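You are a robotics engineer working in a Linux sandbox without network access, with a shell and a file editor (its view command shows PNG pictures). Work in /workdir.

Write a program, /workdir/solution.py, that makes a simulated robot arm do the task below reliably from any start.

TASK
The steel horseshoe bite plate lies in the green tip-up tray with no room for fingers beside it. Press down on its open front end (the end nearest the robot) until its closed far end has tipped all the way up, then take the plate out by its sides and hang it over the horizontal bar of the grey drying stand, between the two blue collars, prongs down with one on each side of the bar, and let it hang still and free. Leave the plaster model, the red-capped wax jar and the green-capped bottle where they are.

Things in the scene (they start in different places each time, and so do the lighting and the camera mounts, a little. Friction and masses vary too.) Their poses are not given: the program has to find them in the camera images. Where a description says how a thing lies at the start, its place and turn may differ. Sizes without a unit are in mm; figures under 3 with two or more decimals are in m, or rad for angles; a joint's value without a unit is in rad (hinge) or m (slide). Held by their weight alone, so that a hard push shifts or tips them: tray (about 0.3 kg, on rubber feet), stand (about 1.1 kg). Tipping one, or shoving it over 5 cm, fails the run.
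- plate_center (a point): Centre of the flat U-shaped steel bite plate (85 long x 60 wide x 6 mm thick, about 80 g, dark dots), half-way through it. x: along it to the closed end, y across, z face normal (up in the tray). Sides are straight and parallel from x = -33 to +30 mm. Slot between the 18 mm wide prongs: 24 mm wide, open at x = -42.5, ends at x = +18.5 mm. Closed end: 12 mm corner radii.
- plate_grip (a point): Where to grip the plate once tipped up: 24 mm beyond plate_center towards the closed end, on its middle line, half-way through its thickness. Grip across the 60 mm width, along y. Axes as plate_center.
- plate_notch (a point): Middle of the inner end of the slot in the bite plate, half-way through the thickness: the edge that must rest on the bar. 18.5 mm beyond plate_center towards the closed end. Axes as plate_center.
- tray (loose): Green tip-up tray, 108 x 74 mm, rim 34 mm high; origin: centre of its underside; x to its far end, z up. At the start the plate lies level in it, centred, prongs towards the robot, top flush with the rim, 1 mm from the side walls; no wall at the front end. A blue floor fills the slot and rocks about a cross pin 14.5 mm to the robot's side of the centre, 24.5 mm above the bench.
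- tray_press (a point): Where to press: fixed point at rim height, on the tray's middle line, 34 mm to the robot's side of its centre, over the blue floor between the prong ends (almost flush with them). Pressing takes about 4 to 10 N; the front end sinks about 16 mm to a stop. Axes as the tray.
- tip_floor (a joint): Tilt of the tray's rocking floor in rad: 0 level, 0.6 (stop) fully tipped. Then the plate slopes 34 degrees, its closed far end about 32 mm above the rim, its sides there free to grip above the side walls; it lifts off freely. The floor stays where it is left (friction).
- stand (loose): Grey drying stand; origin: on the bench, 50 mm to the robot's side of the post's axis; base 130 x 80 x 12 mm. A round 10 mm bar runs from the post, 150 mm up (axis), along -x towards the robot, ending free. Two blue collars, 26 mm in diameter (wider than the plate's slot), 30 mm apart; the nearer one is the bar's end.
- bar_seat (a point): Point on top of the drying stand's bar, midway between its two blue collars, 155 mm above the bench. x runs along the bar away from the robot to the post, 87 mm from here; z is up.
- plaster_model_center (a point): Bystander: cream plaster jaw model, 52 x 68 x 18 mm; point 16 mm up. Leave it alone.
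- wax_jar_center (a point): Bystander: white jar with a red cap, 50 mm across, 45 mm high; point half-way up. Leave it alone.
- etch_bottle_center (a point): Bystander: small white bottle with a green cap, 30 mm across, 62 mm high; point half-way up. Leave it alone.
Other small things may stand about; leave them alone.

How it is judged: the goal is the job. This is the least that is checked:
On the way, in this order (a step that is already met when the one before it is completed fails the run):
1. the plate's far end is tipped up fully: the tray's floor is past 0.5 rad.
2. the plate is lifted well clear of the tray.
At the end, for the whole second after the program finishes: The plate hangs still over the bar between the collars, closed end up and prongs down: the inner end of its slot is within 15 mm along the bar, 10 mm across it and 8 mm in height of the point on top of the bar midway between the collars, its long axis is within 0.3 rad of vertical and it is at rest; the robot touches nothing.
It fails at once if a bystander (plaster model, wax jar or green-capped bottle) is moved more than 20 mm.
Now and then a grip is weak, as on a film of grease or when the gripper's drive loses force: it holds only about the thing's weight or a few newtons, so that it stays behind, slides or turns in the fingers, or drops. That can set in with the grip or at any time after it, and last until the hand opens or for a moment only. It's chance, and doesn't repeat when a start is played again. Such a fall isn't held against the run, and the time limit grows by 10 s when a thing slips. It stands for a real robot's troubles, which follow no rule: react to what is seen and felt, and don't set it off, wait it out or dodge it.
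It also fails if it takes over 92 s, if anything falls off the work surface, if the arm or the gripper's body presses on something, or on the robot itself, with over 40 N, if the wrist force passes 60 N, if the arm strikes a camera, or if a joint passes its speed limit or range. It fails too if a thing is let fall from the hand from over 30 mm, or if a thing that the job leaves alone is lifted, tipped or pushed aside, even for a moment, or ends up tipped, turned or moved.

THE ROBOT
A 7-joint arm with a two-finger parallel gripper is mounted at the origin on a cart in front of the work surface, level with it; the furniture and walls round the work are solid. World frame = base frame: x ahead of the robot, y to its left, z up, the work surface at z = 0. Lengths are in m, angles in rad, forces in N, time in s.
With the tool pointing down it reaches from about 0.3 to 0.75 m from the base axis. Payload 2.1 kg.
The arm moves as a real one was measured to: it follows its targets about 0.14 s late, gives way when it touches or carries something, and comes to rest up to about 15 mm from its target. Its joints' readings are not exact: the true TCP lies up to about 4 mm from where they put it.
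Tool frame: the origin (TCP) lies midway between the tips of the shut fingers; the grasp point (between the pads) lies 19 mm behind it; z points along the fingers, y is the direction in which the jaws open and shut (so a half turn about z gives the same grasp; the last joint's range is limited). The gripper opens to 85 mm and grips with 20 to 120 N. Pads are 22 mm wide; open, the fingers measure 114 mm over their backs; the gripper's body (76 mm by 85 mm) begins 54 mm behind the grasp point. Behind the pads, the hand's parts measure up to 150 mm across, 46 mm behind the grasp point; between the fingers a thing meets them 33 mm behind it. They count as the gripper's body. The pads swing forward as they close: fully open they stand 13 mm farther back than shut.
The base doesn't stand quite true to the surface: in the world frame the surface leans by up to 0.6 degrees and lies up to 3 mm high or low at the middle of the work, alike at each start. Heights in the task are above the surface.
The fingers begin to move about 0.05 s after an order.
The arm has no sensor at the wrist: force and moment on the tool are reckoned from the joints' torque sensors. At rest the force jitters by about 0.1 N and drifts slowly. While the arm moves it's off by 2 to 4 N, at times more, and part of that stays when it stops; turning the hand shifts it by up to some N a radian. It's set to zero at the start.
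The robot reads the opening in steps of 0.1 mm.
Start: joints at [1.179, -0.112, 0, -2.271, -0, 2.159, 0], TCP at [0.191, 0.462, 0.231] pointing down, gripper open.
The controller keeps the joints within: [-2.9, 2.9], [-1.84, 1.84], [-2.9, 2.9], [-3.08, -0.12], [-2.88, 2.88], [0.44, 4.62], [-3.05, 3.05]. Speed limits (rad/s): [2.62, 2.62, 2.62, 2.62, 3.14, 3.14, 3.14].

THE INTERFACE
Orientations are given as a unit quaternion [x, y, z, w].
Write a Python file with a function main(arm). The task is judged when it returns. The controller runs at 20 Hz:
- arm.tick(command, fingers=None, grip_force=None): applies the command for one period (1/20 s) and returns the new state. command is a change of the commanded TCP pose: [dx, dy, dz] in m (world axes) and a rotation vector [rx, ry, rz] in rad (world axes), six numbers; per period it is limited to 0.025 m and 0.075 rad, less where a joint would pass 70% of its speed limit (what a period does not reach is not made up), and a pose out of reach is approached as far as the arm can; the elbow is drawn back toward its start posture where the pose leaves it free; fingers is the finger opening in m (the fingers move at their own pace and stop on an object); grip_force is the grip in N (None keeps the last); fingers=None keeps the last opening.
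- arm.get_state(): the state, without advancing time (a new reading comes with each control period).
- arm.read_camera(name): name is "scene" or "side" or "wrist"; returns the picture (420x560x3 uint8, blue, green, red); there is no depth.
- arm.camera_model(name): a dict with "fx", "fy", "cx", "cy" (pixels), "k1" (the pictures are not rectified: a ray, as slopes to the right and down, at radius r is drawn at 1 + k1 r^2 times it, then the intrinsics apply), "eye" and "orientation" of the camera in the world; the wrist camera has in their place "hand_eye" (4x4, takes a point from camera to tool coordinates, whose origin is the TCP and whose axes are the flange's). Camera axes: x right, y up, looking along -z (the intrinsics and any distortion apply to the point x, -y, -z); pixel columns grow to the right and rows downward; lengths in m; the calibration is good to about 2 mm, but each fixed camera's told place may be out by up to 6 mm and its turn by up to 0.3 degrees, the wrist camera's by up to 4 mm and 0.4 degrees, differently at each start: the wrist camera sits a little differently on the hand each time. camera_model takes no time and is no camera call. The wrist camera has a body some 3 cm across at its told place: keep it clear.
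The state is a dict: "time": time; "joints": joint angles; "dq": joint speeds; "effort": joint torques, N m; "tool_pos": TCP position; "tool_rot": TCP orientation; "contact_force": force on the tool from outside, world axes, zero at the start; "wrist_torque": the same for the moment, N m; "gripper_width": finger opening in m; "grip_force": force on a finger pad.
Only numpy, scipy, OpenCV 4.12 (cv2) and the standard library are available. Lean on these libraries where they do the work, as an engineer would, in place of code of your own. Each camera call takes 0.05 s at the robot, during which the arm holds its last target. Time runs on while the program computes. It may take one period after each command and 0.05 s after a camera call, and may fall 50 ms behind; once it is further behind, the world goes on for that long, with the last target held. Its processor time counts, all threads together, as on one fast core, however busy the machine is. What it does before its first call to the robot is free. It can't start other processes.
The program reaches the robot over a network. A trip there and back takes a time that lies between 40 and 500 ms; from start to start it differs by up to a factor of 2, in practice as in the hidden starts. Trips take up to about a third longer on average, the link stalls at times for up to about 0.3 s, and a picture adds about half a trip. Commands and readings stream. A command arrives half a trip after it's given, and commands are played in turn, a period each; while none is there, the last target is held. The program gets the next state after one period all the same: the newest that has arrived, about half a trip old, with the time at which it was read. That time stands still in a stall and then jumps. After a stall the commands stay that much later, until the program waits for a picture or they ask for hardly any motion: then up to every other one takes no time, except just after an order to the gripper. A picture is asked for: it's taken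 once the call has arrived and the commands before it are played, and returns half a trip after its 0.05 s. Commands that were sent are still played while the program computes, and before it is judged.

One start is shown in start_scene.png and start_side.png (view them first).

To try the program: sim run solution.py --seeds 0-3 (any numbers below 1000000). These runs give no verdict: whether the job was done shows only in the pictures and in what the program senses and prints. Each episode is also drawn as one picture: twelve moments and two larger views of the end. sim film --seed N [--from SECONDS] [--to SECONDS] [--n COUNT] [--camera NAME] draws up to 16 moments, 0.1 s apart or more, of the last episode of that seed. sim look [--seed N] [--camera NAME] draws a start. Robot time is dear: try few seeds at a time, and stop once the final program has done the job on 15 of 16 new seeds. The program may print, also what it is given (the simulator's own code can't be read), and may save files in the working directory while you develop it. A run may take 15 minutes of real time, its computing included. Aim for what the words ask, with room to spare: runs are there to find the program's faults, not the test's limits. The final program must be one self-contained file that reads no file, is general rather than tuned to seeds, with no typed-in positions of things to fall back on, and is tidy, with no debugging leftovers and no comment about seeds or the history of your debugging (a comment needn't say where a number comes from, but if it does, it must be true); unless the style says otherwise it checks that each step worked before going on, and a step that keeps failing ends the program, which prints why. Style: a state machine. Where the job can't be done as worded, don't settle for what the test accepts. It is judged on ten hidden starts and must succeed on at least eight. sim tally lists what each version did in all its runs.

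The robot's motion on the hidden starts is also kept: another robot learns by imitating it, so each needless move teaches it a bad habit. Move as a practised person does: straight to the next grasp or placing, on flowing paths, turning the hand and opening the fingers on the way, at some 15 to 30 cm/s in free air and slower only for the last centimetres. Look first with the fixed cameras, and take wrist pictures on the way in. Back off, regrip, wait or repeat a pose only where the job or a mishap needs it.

View /workdir/start_scene.png

View /workdir/start_side.png

```bash
cd /workdir; ls -la; sim --help; sim run --help; sim look --help; sim film --help; nproc; python3 -V
```

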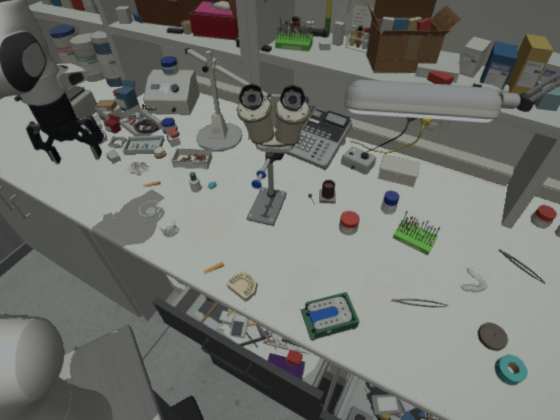

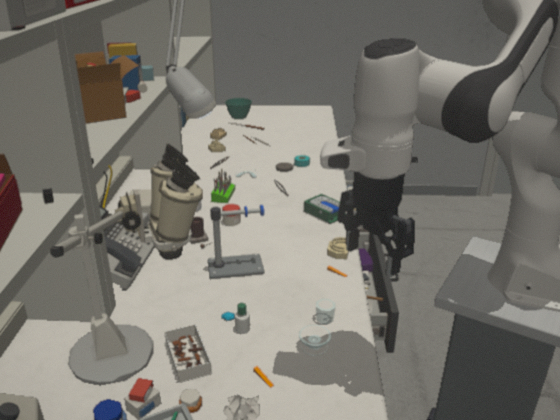

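```text
total 640
drwxr-xr-x  3 agent agent   4096 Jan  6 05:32 .
drwxr-xr-x 23 root  root    4096 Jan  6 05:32 ..
drwxr-xr-x  2 agent agent   4096 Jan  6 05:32 pics
-rw-r--r--  1 agent agent 286275 Jan  1  1970 start_scene.png
-rw-r--r--  1 agent agent 354588 Jan  1  1970 start_side.png
usage: sim [-h] {run,look,film,tally} ...

positional arguments:
  {run,look,film,tally}

options:
  -h, --help            show this help message and exit
usage: sim run [-h] [--seeds SEEDS] [--film] program

positional arguments:
  program

options:
  -h, --help     show this help message and exit
  --seeds SEEDS
  --film
usage: sim look [-h] [--seed SEED] [--camera CAMERA]

options:
  -h, --help       show this help message and exit
  --seed SEED
  --camera CAMERA
usage: sim film [-h] [--seed SEED] [--from START] [--to STOP] [--n N]
                [--camera CAMERA]

options:
  -h, --help       show this help message and exit
  --seed SEED
  --from START
  --to STOP
  --n N
  --camera CAMERA
4
Python 3.13.15
```

```bash
cd /workdir; mkdir -p d; cat > probe.py <<'E'
import numpy as np, cv2, pickle, time, os
def main(arm):
    s=arm.get_state(); print(s)
    out={'s':s}
    for c in ('scene','side','wrist'):
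        out[c]=arm.read_camera(c); out[c+'_m']=arm.camera_model(c); print(c,out[c+'_m'], arm.get_state()['time'])
    pickle.dump(out,open('d/p%d.pkl'%(time.time_ns()),'wb'))
E
sim run probe.py --seeds 0-1; ls d pics; sim look --seed 2 --camera scene; sim tally
```

```text
seed 0: ran (2.09 s)
  peaks (forces smoothed over 0.04 s; joint_speed as a share of its limit): {'wrist_N': 0.04, 'joint_speed': 0.0}
  printed:
    {'time': 0.0, 'joints': array([ 1.17899891e+00, -1.11728938e-01,  2.18093607e-06, -2.27155893e+00,
           -1.06395527e-07,  2.15904765e+00,  1.86028909e-06]), 'dq': array([-0.00106516, -0.00016963, -0.00089668, -0.00045331,  0.0003012 ,
            0.00187135,  0.00014372]), 'effort': array([-1.88129416e-01, -2.69617726e+01, -2.16036334e-01,  2.29744028e+01,
            6.53238341e-01,  2.44666294e+00, -1.35402891e-02]), 'tool_pos': array([0.19079216, 0.461793  , 0.23102213]), 'tool_rot': array([ 8.31218894e-01,  5.55945138e-01, -3.25056201e-04,  2.17608093e-04]), 'contact_force': array([0., 0., 0.]), 'wrist_torque': array([-0.00373422, -0.00241543, -0.00561686]), 'grip_force': 0.0, 'gripper_width': 0.085405}
    scene {'fx': 356.35128502266053, 'fy': 356.35128502266053, 'cx': 278.5217517236026, 'cy': 208.03237213128256, 'k1': -0.06079698402219462, 'eye': array([ 0.25914392, -0.3233687 ,  0.72491291]), 'orientation': array([ 0.35674648, -0.08770664, -0.2595742 ,  0.89311854])} 0.2
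    side {'fx': 537.0909315337707, 'fy': 537.0909315337707, 'cx': 265.35682556352947, 'cy': 211.8982874611843, 'k1': -0.06467163679379237, 'eye': array([-0.09408499,  1.1813369 ,  0.69773907]), 'orientation': array([-0.15267406,  0.50749194,  0.81556177, -0.23238235])} 0.4583
    wrist {'fx': 311.13830334696127, 'fy': 311.13830334696127, 'cx': 276.3661877405631, 'cy': 210.23229407726808, 'k1': 0.02115081897644535, 'hand_eye': array([[-6.98137145e-04, -9.57624776e-01, -2.88017882e-01,
            -7.38456925e-02],
           [-9.99998818e-01,  1.06309982e-03, -1.11074494e-03,
             2.98369516e-03],
           [ 1.36986864e-03,  2.88016766e-01, -9.57624387e-01,
            -1.44132308e-01],
           [ 0.00000000e+00,  0.00000000e+00,  0.00000000e+00,
             1.00000000e+00]])} 0.725
seed 1: ran (2.35 s)
  peaks (forces smoothed over 0.04 s; joint_speed as a share of its limit): {'wrist_N': 0.04, 'joint_speed': 0.0}
  printed:
    {'time': 0.0, 'joints': array([ 1.17900019e+00, -1.11727761e-01,  3.90378403e-07, -2.27156021e+00,
            2.56299566e-07,  2.15905105e+00, -6.77496852e-07]), 'dq': array([-0.00091996,  0.00019914,  0.00099778,  0.0004057 ,  0.00042585,
            0.00111763,  0.0004282 ]), 'effort': array([-1.79525719e-01, -2.68977529e+01, -1.85259740e-01,  2.30506110e+01,
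            7.10266260e-01,  2.47125098e+00, -1.45426651e-02]), 'tool_pos': array([0.19079242, 0.46179321, 0.23102126]), 'tool_rot': array([ 8.31218383e-01,  5.55945903e-01, -3.24804624e-04,  2.17137576e-04]), 'contact_force': array([0., 0., 0.]), 'wrist_torque': array([ 0.00554278, -0.01268162,  0.00375199]), 'grip_force': 0.0, 'gripper_width': 0.085405}
    scene {'fx': 356.35128502266053, 'fy': 356.35128502266053, 'cx': 278.5217517236026, 'cy': 208.03237213128256, 'k1': -0.06079698402219462, 'eye': array([ 0.27532471, -0.30499385,  0.72759207]), 'orientation': array([ 0.35779449, -0.09918479, -0.25737004,  0.89213572])} 0.25
    side {'fx': 537.0909315337707, 'fy': 537.0909315337707, 'cx': 265.35682556352947, 'cy': 211.8982874611843, 'k1': -0.06467163679379237, 'eye': array([-0.07641872,  1.18624196,  0.72089626]), 'orientation': array([-0.14286503,  0.50093008,  0.82238908, -0.22876809])} 0.6
    wrist {'fx': 311.13830334696127, 'fy': 311.13830334696127, 'cx': 276.3661877405631, 'cy': 210.23229407726808, 'k1': 0.02115081897644535, 'hand_eye': array([[-6.98137145e-04, -9.57624776e-01, -2.88017882e-01,
            -7.38453395e-02],
           [-9.99998818e-01,  1.06309982e-03, -1.11074494e-03,
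             2.97744322e-03],
           [ 1.36986864e-03,  2.88016766e-01, -9.57624387e-01,
            -1.44139286e-01],
           [ 0.00000000e+00,  0.00000000e+00,  0.00000000e+00,
             1.00000000e+00]])} 0.95
2 run
d:
p1799213548975095604.pkl
p1799213549104439396.pkl

pics:
picture: /workdir/pics/look_1.png
version 1, probe.py: 2 runs, on seeds 0-1; peak wrist force 0 N, highest fall 0 mm, largest shift of a thing to be left alone 0 mm
The program as it stands hasn't run.
```

```bash
cd /workdir; sed -i 's/; print(s)//; s/; print(c,out.*$//' probe.py; sim run probe.py --seeds 2-11 | grep -c ran; cat > mont.py <<'E'
import pickle,glob,cv2,numpy as np
fs=sorted(glob.glob('d/p*.pkl'))
D=[pickle.load(open(f,'rb')) for f in fs]
for c in ('scene','side'):
    cv2.imwrite(f'm_{c}.png',np.vstack([np.hstack([d[c] for d in D[i:i+3]]) for i in range(0,12,3)]))
cv2.imwrite('w.png',np.hstack([D[0]['wrist'],D[1]['wrist']]))
cv2.imwrite('z.png',cv2.resize(D[0]['scene'][130:380,180:420],None,fx=4,fy=4,interpolation=cv2.INTER_CUBIC))
E
python3 mont.py
```

View /workdir/m_scene.png

View /workdir/m_side.png

View /workdir/w.png

View /workdir/z.png

```text
10
```

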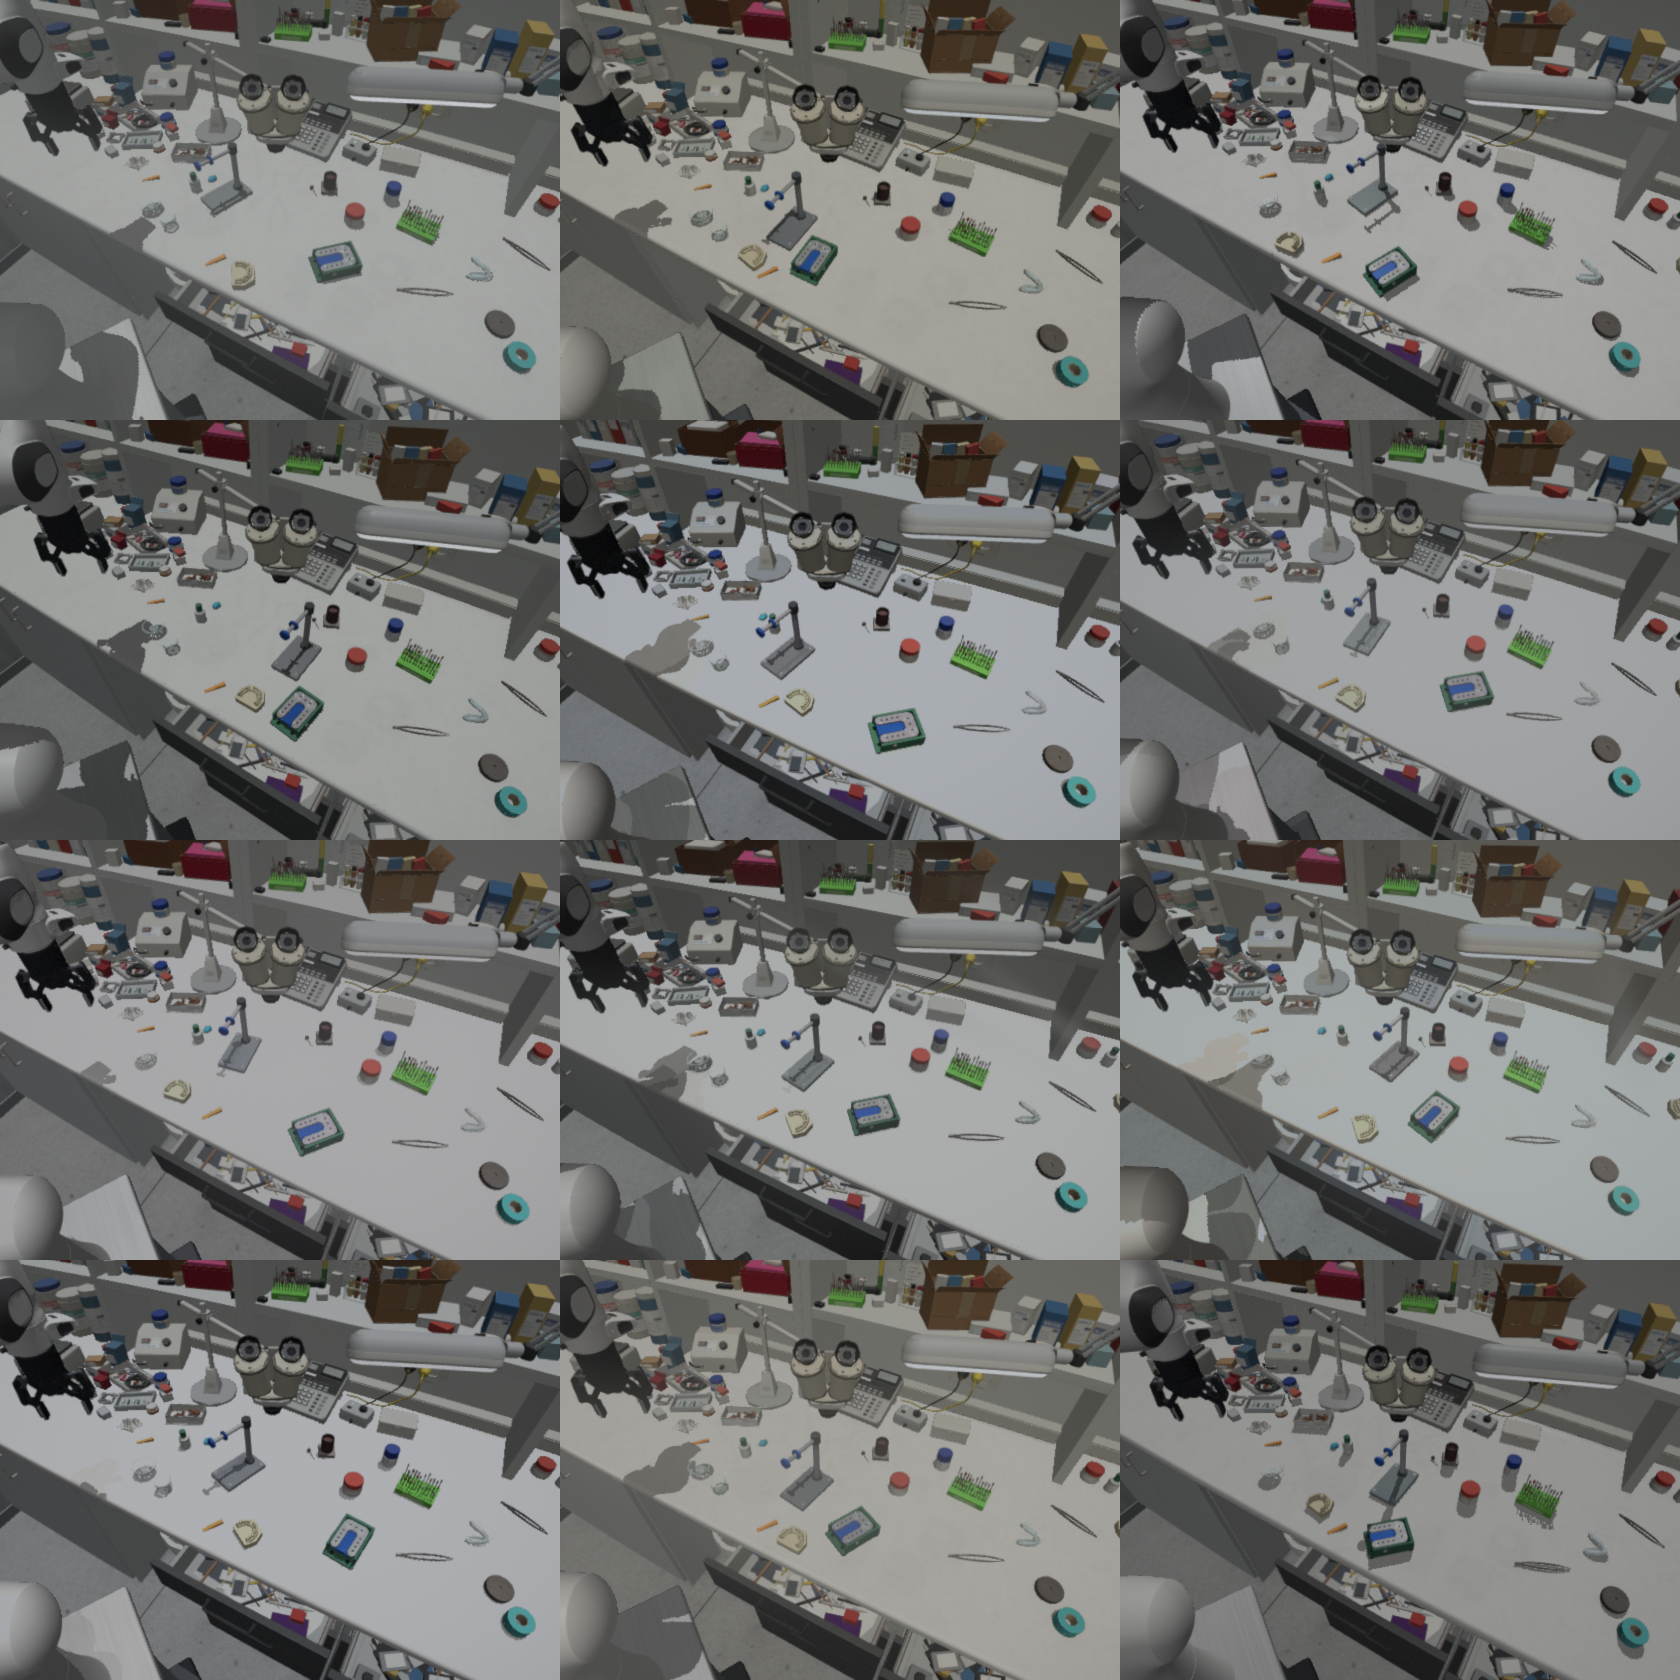

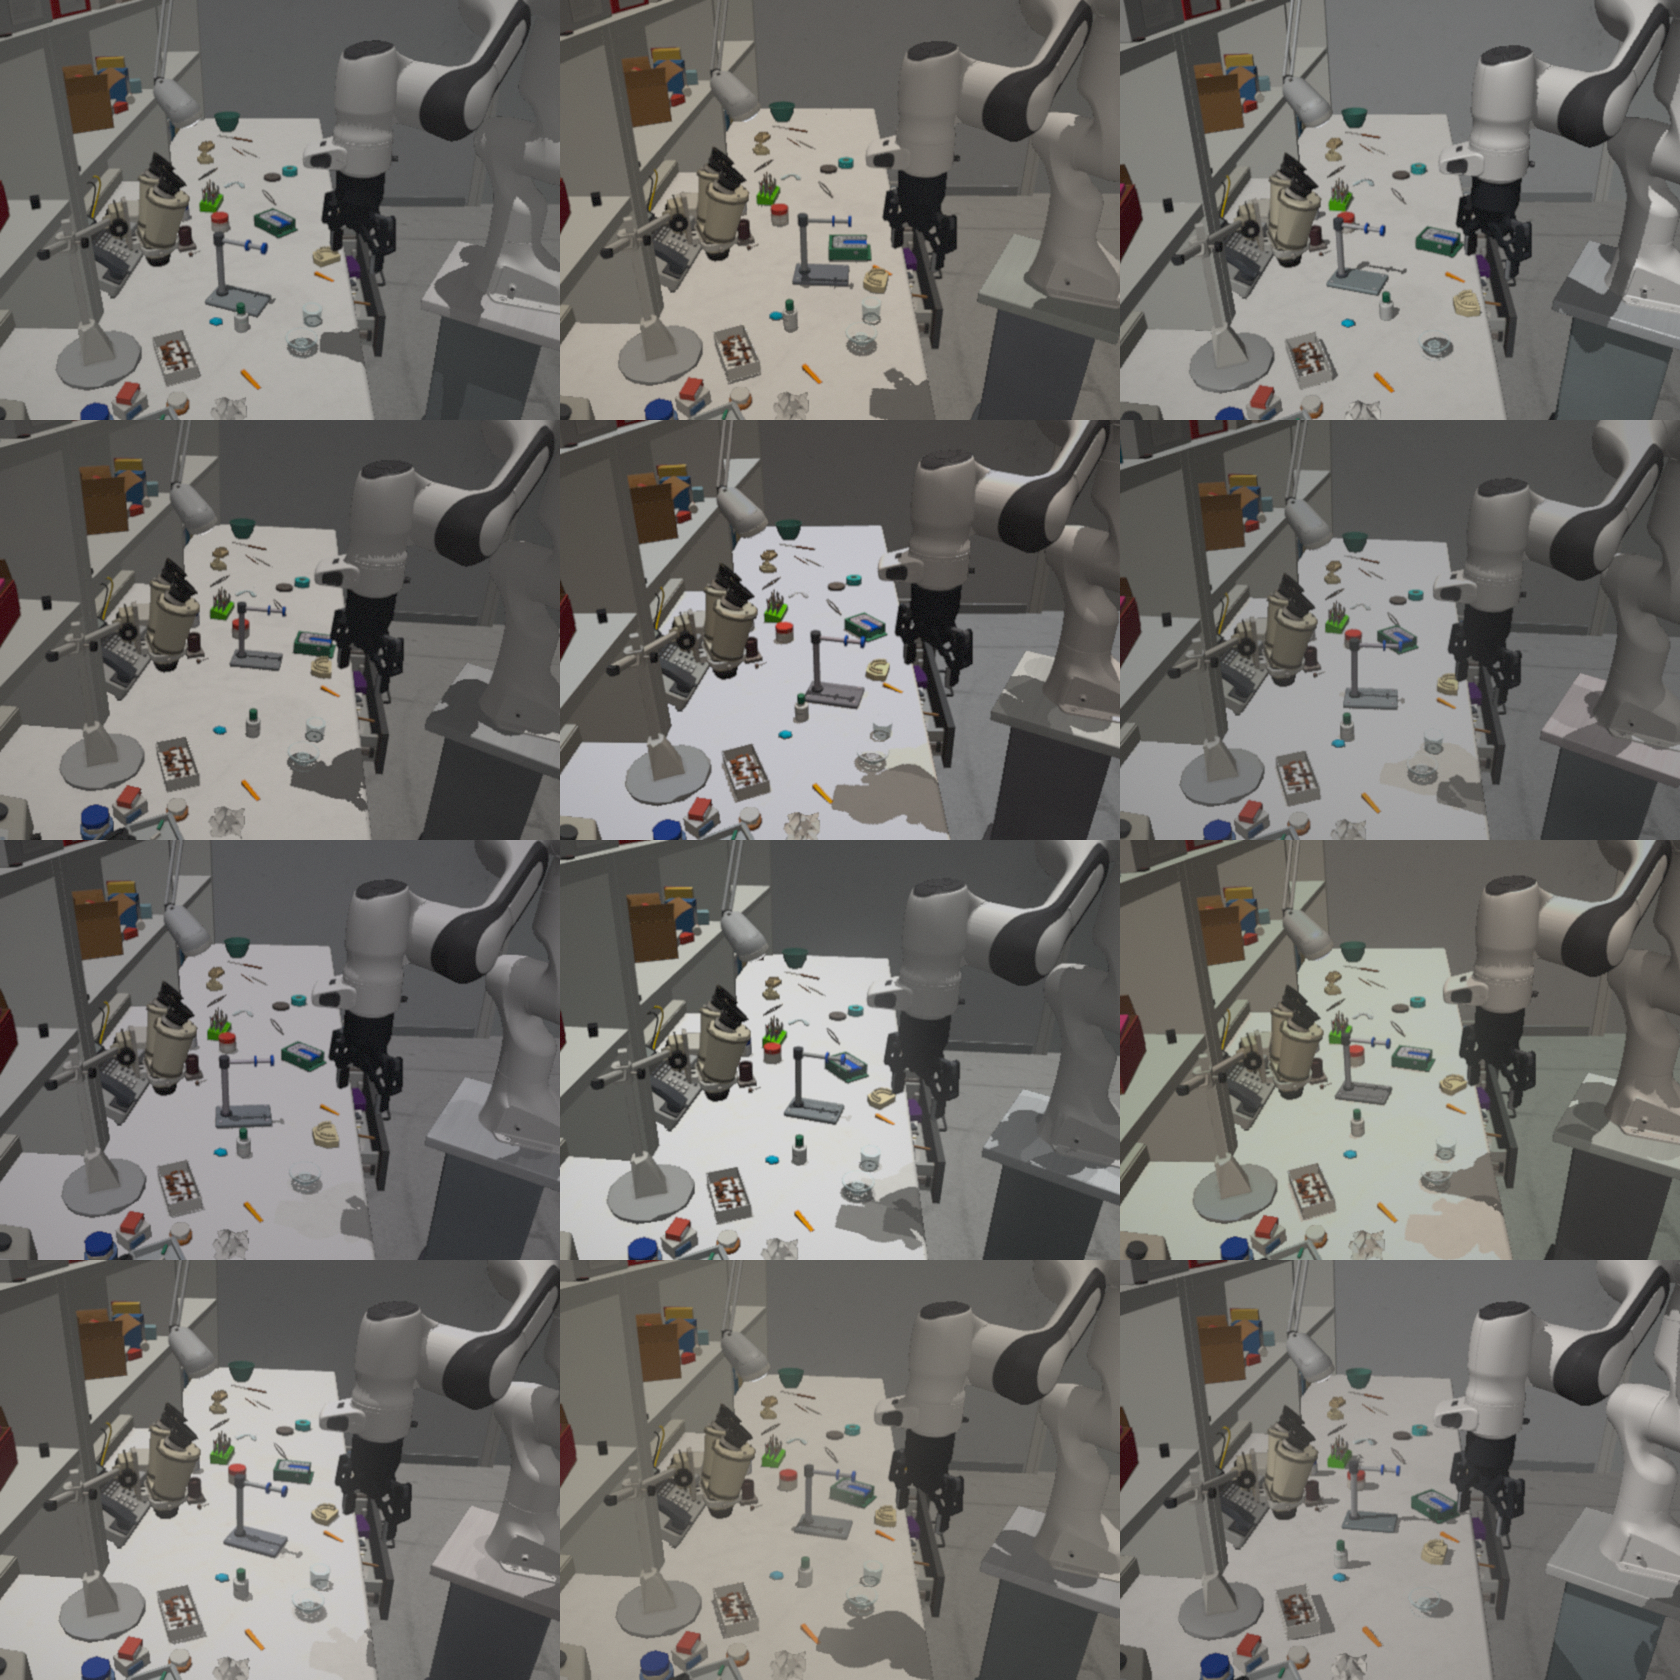

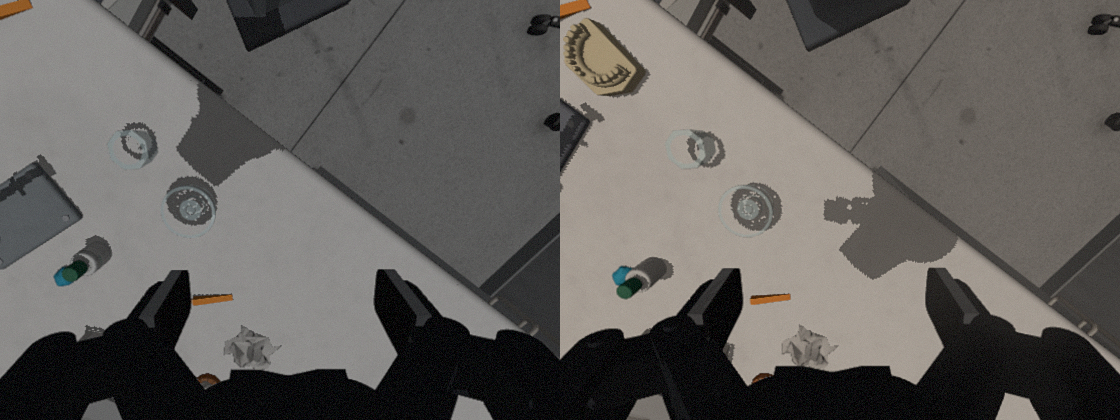

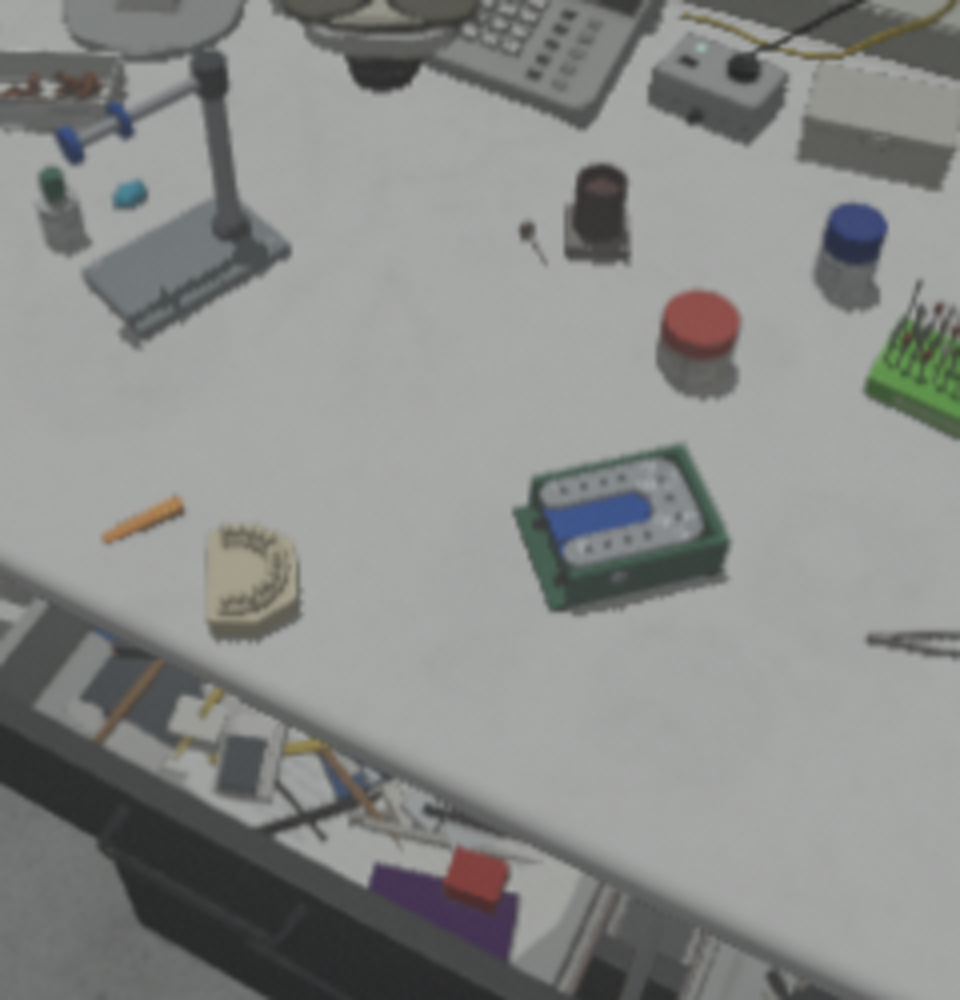

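```bash
cd /workdir; cat > geo.py <<'E'
import pickle,glob,cv2,numpy as np
from scipy.spatial.transform import Rotation as Rot
fs=sorted(glob.glob('d/p*.pkl'))
D=[pickle.load(open(f,'rb')) for f in fs]
def ray(m,uv):
    K=np.array([[m['fx'],0,m['cx']],[0,m['fy'],m['cy']],[0,0,1]])
    x,y=cv2.undistortPoints(np.array([[uv]],float),K,np.array([m['k1'],0,0,0]))[0,0]
    d=Rot.from_quat(m['orientation']).apply([x,-y,-1]);return m['eye'],d/np.linalg.norm(d)
def tri(d,a,b):
    A=0;B=0
    rs=[ray(d['scene_m'],a),ray(d['side_m'],b)]
    for e,r in rs:
        P=np.eye(3)-np.outer(r,r);A=A+P;B=B+P@e
    p=np.linalg.solve(A,B);return p.round(3),np.linalg.norm(np.cross(p-rs[0][0],rs[0][1])).round(4)
def pl(m,uv,z):
    e,r=ray(m,uv);return (e+r*(z-e[2])/r[2]).round(3)
if __name__=='__main__':
    d=D[0]
    print('eyeL',tri(d,(249,90),(174,177)),'eyeR',tri(d,(292,91),(163,160)),'obj',tri(d,(276,148),(158,260)))
    print('lampL',tri(d,(350,88),(186,108)),'lampR',tri(d,(500,95),(165,90)))
    print('post',tri(d,(232,146),(220,236)),'collar',tri(d,(197,166),(264,247)))
    print('edge',[pl(d['scene_m'],u,0) for u in [(150,255),(400,385)]])
    for i,d in enumerate(D):
        hsv=cv2.cvtColor(d['scene'],cv2.COLOR_BGR2HSV)
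        m=cv2.inRange(hsv,(100,110,40),(125,255,255))
        n,l,st,c=cv2.connectedComponentsWithStats(m)
        print(i,[(st[k,4].item(),pl(d['scene_m'],c[k],.034 if st[k,4]>80 else .15)[:2].tolist()) for k in range(1,n) if st[k,4]>5 and 150<c[k][1] and 180<c[k][0]<375])
E
python3 geo.py
```

```text
eyeL (array([0.617, 0.419, 0.282]), np.float64(0.0009)) eyeR (array([0.704, 0.356, 0.281]), np.float64(0.0)) obj (array([0.689, 0.424, 0.064]), np.float64(0.0033))
lampL (array([0.755, 0.202, 0.35 ]), np.float64(0.0073)) lampR (array([1.005, 0.009, 0.337]), np.float64(0.0036))
post (array([0.534, 0.389, 0.156]), np.float64(0.0061)) collar (array([0.43 , 0.375, 0.151]), np.float64(0.0029))
edge [array([0.241, 0.305, 0.   ]), array([ 0.549, -0.258,  0.   ])]
0 [(9, [0.473, 0.392]), (17, [0.435, 0.386]), (164, [0.595, 0.034])]
1 [(29, [0.471, 0.275]), (52, [0.436, 0.257]), (208, [0.471, 0.148])]
2 [(19, [0.539, 0.328]), (35, [0.501, 0.319]), (202, [0.458, 0.082])]
3 [(32, [0.579, 0.168]), (56, [0.544, 0.15]), (248, [0.495, 0.023])]
4 [(35, [0.457, 0.285]), (45, [0.42, 0.273]), (258, [0.558, -0.033]), (8, [0.368, -0.072])]
5 [(14, [0.512, 0.277]), (20, [0.48, 0.257]), (189, [0.624, -0.001])]
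6 [(21, [0.514, 0.324]), (48, [0.482, 0.299]), (207, [0.542, 0.017])]
7 [(14, [0.508, 0.254]), (24, [0.472, 0.244]), (185, [0.56, 0.046])]
8 [(10, [0.591, 0.242]), (17, [0.555, 0.231]), (190, [0.57, 0.033])]
9 [(22, [0.486, 0.321]), (45, [0.447, 0.315]), (256, [0.597, -0.023]), (7, [0.363, -0.067])]
10 [(14, [0.463, 0.236]), (170, [0.524, 0.071])]
11 [(35, [0.542, 0.234]), (60, [0.507, 0.216]), (195, [0.447, 0.104])]
```

```bash
cd /workdir; cat > kin.py <<'E'
import numpy as np
from scipy.spatial.transform import Rotation as Rot
DH=[(0,.333,0),(0,0,-np.pi/2),(0,.316,np.pi/2),(.0825,0,np.pi/2),(-.0825,.384,-np.pi/2),(0,0,np.pi/2),(.088,0,np.pi/2)]
def fk(q,L=0.107+0.1558,all=False):
    T=np.eye(4);Ts=[]
    for (a,d,al),t in zip(DH,q):
        c,s,ca,sa=np.cos(t),np.sin(t),np.cos(al),np.sin(al)
        T=T@np.array([[c,-s,0,a],[s*ca,c*ca,-sa,-d*sa],[s*sa,c*sa,ca,d*ca],[0,0,0,1]]);Ts.append(T)
    T=T.copy();T[:3,3]+=T[:3,2]*L
    return (T,Ts) if all else T
q0=np.array([1.179,-.111729,0,-2.271559,0,2.159048,0])
def ik(p,R,q):
    q=q.copy()
    for i in range(200):
        T,Ts=fk(q,all=True)
        J=np.array([np.r_[np.cross(t[:3,2],T[:3,3]-t[:3,3]),t[:3,2]] for t in Ts]).T
        e=np.r_[p-T[:3,3],Rot.from_matrix(R@T[:3,:3].T).as_rotvec()]
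        Ji=np.linalg.pinv(J);q+=.3*Ji@e+.1*(np.eye(7)-Ji@J)@(q0-q)
    return q
def ori(yaw,tilt): return (Rot.from_euler('z',yaw)*Rot.from_euler('y',-tilt)*Rot.from_euler('x',np.pi)).as_matrix()
if __name__=='__main__':
    np.set_printoptions(precision=3,suppress=True)
    print(fk(q0))
    for p,y,t in [((.64,0,.04),-.3,-15),((.64,0,.04),.5,-20),((.46,.1,.04),-.3,-15),((.44,.27,.16),.3,40),((.44,.27,.16),.3,56),((.44,.27,.25),.6,56),((.45,.39,.16),.1,40),((.45,.39,.16),.1,56),((.56,.15,.16),.6,56),((.44,.2,.16),.6,65)]:
        q=ik(np.array(p),ori(y,np.radians(t)),q0);print(p,y,t,q,fk(q,all=True)[1][4][:3,3],fk(q,all=True)[1][3][:3,3])
E
python3 kin.py
```

```text
[[ 0.382  0.924 -0.     0.191]
 [ 0.924 -0.382 -0.001  0.462]
 [-0.001  0.    -1.     0.249]
 [ 0.     0.     0.     1.   ]]
(0.64, 0, 0.04) -0.3 -15 [ 0.226  0.784 -0.313 -1.525  0.319  2.004  0.097] [ 0.622 -0.003  0.317] [0.277 0.038 0.501]
(0.64, 0, 0.04) 0.5 -20 [ 0.263  0.831 -0.275 -1.439  0.054  1.933 -0.484] [0.635 0.044 0.314] [0.283 0.053 0.487]
(0.46, 0.1, 0.04) -0.3 -15 [ 0.593  0.365 -0.414 -2.27   0.371  2.334  0.193] [0.44  0.088 0.316] [0.17  0.075 0.601]
(0.44, 0.27, 0.16) 0.3 40 [-0.967 -0.284  1.604 -2.811 -0.029  3.472  0.465] [0.233 0.165 0.311] [0.016 0.122 0.636]
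(0.44, 0.27, 0.16) 0.3 56 [-1.168 -0.733  1.849 -2.866 -0.101  3.946  0.887] [0.222 0.131 0.261] [-0.017  0.241  0.553]
(0.44, 0.27, 0.25) 0.6 56 [ 0.869 -0.138 -0.368 -2.923 -0.089  3.769 -0.023] [0.218 0.121 0.324] [0.044 0.006 0.657]
(0.45, 0.39, 0.16) 0.1 40 [ 1.049  0.154 -0.305 -2.337 -1.367  2.774  1.905] [0.312 0.293 0.38 ] [0.084 0.097 0.633]
(0.45, 0.39, 0.16) 0.1 56 [ 0.957  0.164 -0.109 -2.373 -1.876  2.52   2.437] [0.276 0.315 0.363] [0.084 0.103 0.631]
(0.56, 0.15, 0.16) 0.6 56 [ 0.209  0.395 -0.253 -2.553 -0.77   4.023  0.256] [ 0.353 -0.018  0.236] [0.195 0.02  0.594]
(0.44, 0.2, 0.16) 0.6 65 [ 0.501  0.457 -0.263 -2.889 -0.361  4.494  0.045] [0.215 0.041 0.191] [0.195 0.082 0.581]
```

```bash
cd /workdir; cat > ex1.py <<'E'
import numpy as np, cv2, pickle, time
from scipy.spatial.transform import Rotation as Rot
def ori(yaw,tilt): return Rot.from_euler('z',yaw)*Rot.from_euler('y',-tilt)*Rot.from_euler('x',np.pi)
def pl(m,uv,z):
    K=np.array([[m['fx'],0,m['cx']],[0,m['fy'],m['cy']],[0,0,1]])
    x=cv2.undistortPoints(np.array(uv,float).reshape(-1,1,2),K,np.array([m['k1'],0,0,0]))[:,0]
    d=Rot.from_quat(m['orientation']).apply(np.c_[x[:,0],-x[:,1],-np.ones(len(x))]);return m['eye']+d*((z-m['eye'][2])/d[:,2:])
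def main(arm):
    log=[];pics=[]
    s=arm.get_state();C=[s['tool_pos'].copy(),Rot.from_quat(s['tool_rot'])]
    def pic(c):
        t0=arm.get_state()['time'];im=arm.read_camera(c);s=arm.get_state();pics.append((c,im,arm.camera_model(c),s));print(c,t0,s['time']);return im
    def tick(p,R,f=None):
        s=arm.tick(np.r_[p-C[0],(R*C[1].inv()).as_rotvec()],f);C[:]=p,R;log.append((p,R.as_quat(),s));return s
    def mv(p,R,T,f=None,hold=0):
        p0,R0=C;p=np.array(p);rv=(R*R0.inv()).as_rotvec();n=int(T*20)
        for i in range(1,n+1+hold):
            u=min(i/n,1);u=u**3*(10-15*u+6*u*u);s=tick(p0+(p-p0)*u,Rot.from_rotvec(rv*u)*R0,f)
        print('err',((s['tool_pos']-p)*1e3).round(1),np.degrees((Rot.from_quat(s['tool_rot'])*R.inv()).as_rotvec()).round(2),s['contact_force'].round(1),s['joints'].round(2))
    im=pic('scene');pic('side');pic('wrist');m=arm.camera_model('scene')
    b=cv2.inRange(cv2.cvtColor(im,cv2.COLOR_BGR2HSV),(100,110,40),(125,255,255));b[:235]=0
    n,l,st,c=cv2.connectedComponentsWithStats(b);k=1+st[1:,4].argmax()
    P=pl(m,np.argwhere(l==k)[:,::-1],.034);c=P.mean(0);v=np.linalg.svd(P-c)[2][0];v*=np.sign(v[0]);yaw=np.arctan2(v[1],v[0]);c=c+v*.012
    print(c,yaw)
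    z=np.array([0,0,1.])
    mv([.33,.25,.27],ori(.4,.3),1.5,hold=20);pic('wrist')
    mv(c+z*.18,ori(yaw,-.1),2,hold=20);pic('wrist')
    mv(c+z*.07-v*.03,ori(yaw,-.3),1.2,0.,hold=20);pic('wrist')
    mv(c+z*.03-v*.04,ori(yaw,-.3),1,0.,hold=20);pic('wrist');pic('scene');pic('side')
    for d in ([.003,0,0],[.003,0,0],[0,.003,0],[0,.003,0],[0,-.003,0],[0,-.003,0],[0,0,.003],[0,0,.003]):
        mv(C[0]+d,C[1],.2,hold=14)
    mv(c+z*.04,ori(yaw,-.3),1,.06,hold=20);pic('wrist')
    mv(c+z*.2-v*.05,ori(yaw,0),1.2)
    mv([.44,.3,.25],ori(.3,.65),2.2,hold=20);pic('wrist');pic('scene');pic('side')
    pickle.dump((log,pics),open('d/e%d.pkl'%time.time_ns(),'wb'))
E
sim run ex1.py --seeds 0
```

```text
seed 0: ran (28.06 s)
  peaks (forces smoothed over 0.04 s; joint_speed as a share of its limit): {'wrist_N': 1.49, 'joint_speed': 0.37}
  printed:
    scene 0.0 0.2
    side 0.2 0.4583
    wrist 0.4583 0.725
    [0.60688105 0.03049475 0.034     ] -0.31476880574858096
    err [ 1.3  1.7 -3.2] [-0.7   1.06  0.84] [ 3.  -1.6 -0.5] [ 0.75 -0.62 -0.07 -2.72 -0.17  2.37  0.38]
    wrist 3.225 3.4917
    err [-1.  -0.9 -5.5] [-0.04 -0.41  0.92] [ 3.9 -5.3 -1.9] [ 0.23  0.29 -0.21 -1.8   0.1   1.99  0.28]
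    wrist 6.4917 6.7583
    err [-1.7 -1.9 -4.6] [-0.8  -0.42 -0.02] [ 2.8 -5.6 -1.2] [ 0.08  0.49 -0.05 -1.78  0.12  1.98  0.28]
    wrist 8.9583 9.225
    err [-0.7  1.2 -1. ] [ 0.2   0.61 -0.07] [ 3.2 -5.6 -1.7] [ 0.04  0.54 -0.   -1.8   0.12  2.04  0.28]
    wrist 11.225 11.4917
    scene 11.4917 11.7583
    side 11.7583 12.025
    err [-3.5  2.  -0.9] [ 0.49  0.58 -0.13] [ 3.4 -5.4 -2. ] [ 0.03  0.54  0.01 -1.8   0.12  2.04  0.28]
    err [-6.2  2.5 -0.6] [ 0.68  0.55 -0.16] [ 3.  -5.5 -1.9] [ 0.02  0.54  0.01 -1.8   0.12  2.04  0.28]
    err [-6.3  2.4 -0.6] [0.82 0.53 0.11] [ 2.5 -5.9 -1.9] [ 0.02  0.54  0.02 -1.8   0.12  2.04  0.28]
    err [-6.4  2.2 -0.5] [0.95 0.51 0.34] [ 2.2 -6.7 -1.4] [ 0.02  0.54  0.02 -1.8   0.12  2.04  0.28]
    err [-6.2  2.2 -0.5] [0.87 0.5  0.15] [ 2.2 -5.2 -1.5] [ 0.02  0.54  0.02 -1.8   0.12  2.04  0.28]
    err [-6.   2.3 -0.5] [ 0.79  0.5  -0.02] [ 2.7 -5.6 -1.2] [ 0.01  0.54  0.02 -1.8   0.12  2.04  0.28]
    err [-4.4  2.5 -2.5] [0.79 0.32 0.01] [ 2.8 -5.2 -1.4] [ 0.01  0.54  0.02 -1.8   0.11  2.04  0.28]
    err [-2.8  2.6 -4.3] [0.79 0.13 0.03] [ 2.9 -5.6 -2.1] [ 0.01  0.54  0.02 -1.79  0.11  2.04  0.28]
    err [-2.5  3.1 -2.3] [ 0.63 -0.53 -0.41] [ 4.  -5.7 -2.3] [-0.01  0.61  0.02 -1.66  0.1   1.99  0.28]
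    wrist 21.225 21.4917
    err [ 15.7   2.3 -11.4] [1.73 2.37 0.58] [ 3.3 -5.3 -1.3] [ 0.04  0.15  0.04 -1.96  0.03  2.07  0.36]
    err [ 1.9  5.  -7.2] [-0.18  1.48  0.73] [ 1.7 -2.8  2.2] [ 0.18 -0.31  0.44 -2.69 -0.37  2.99  0.67]
    wrist 25.8917 26.1583
    scene 26.1583 26.425
    side 26.425 26.6917
seed 0 drawn, picture: /workdir/pics/film_13_0.png
1 run
```

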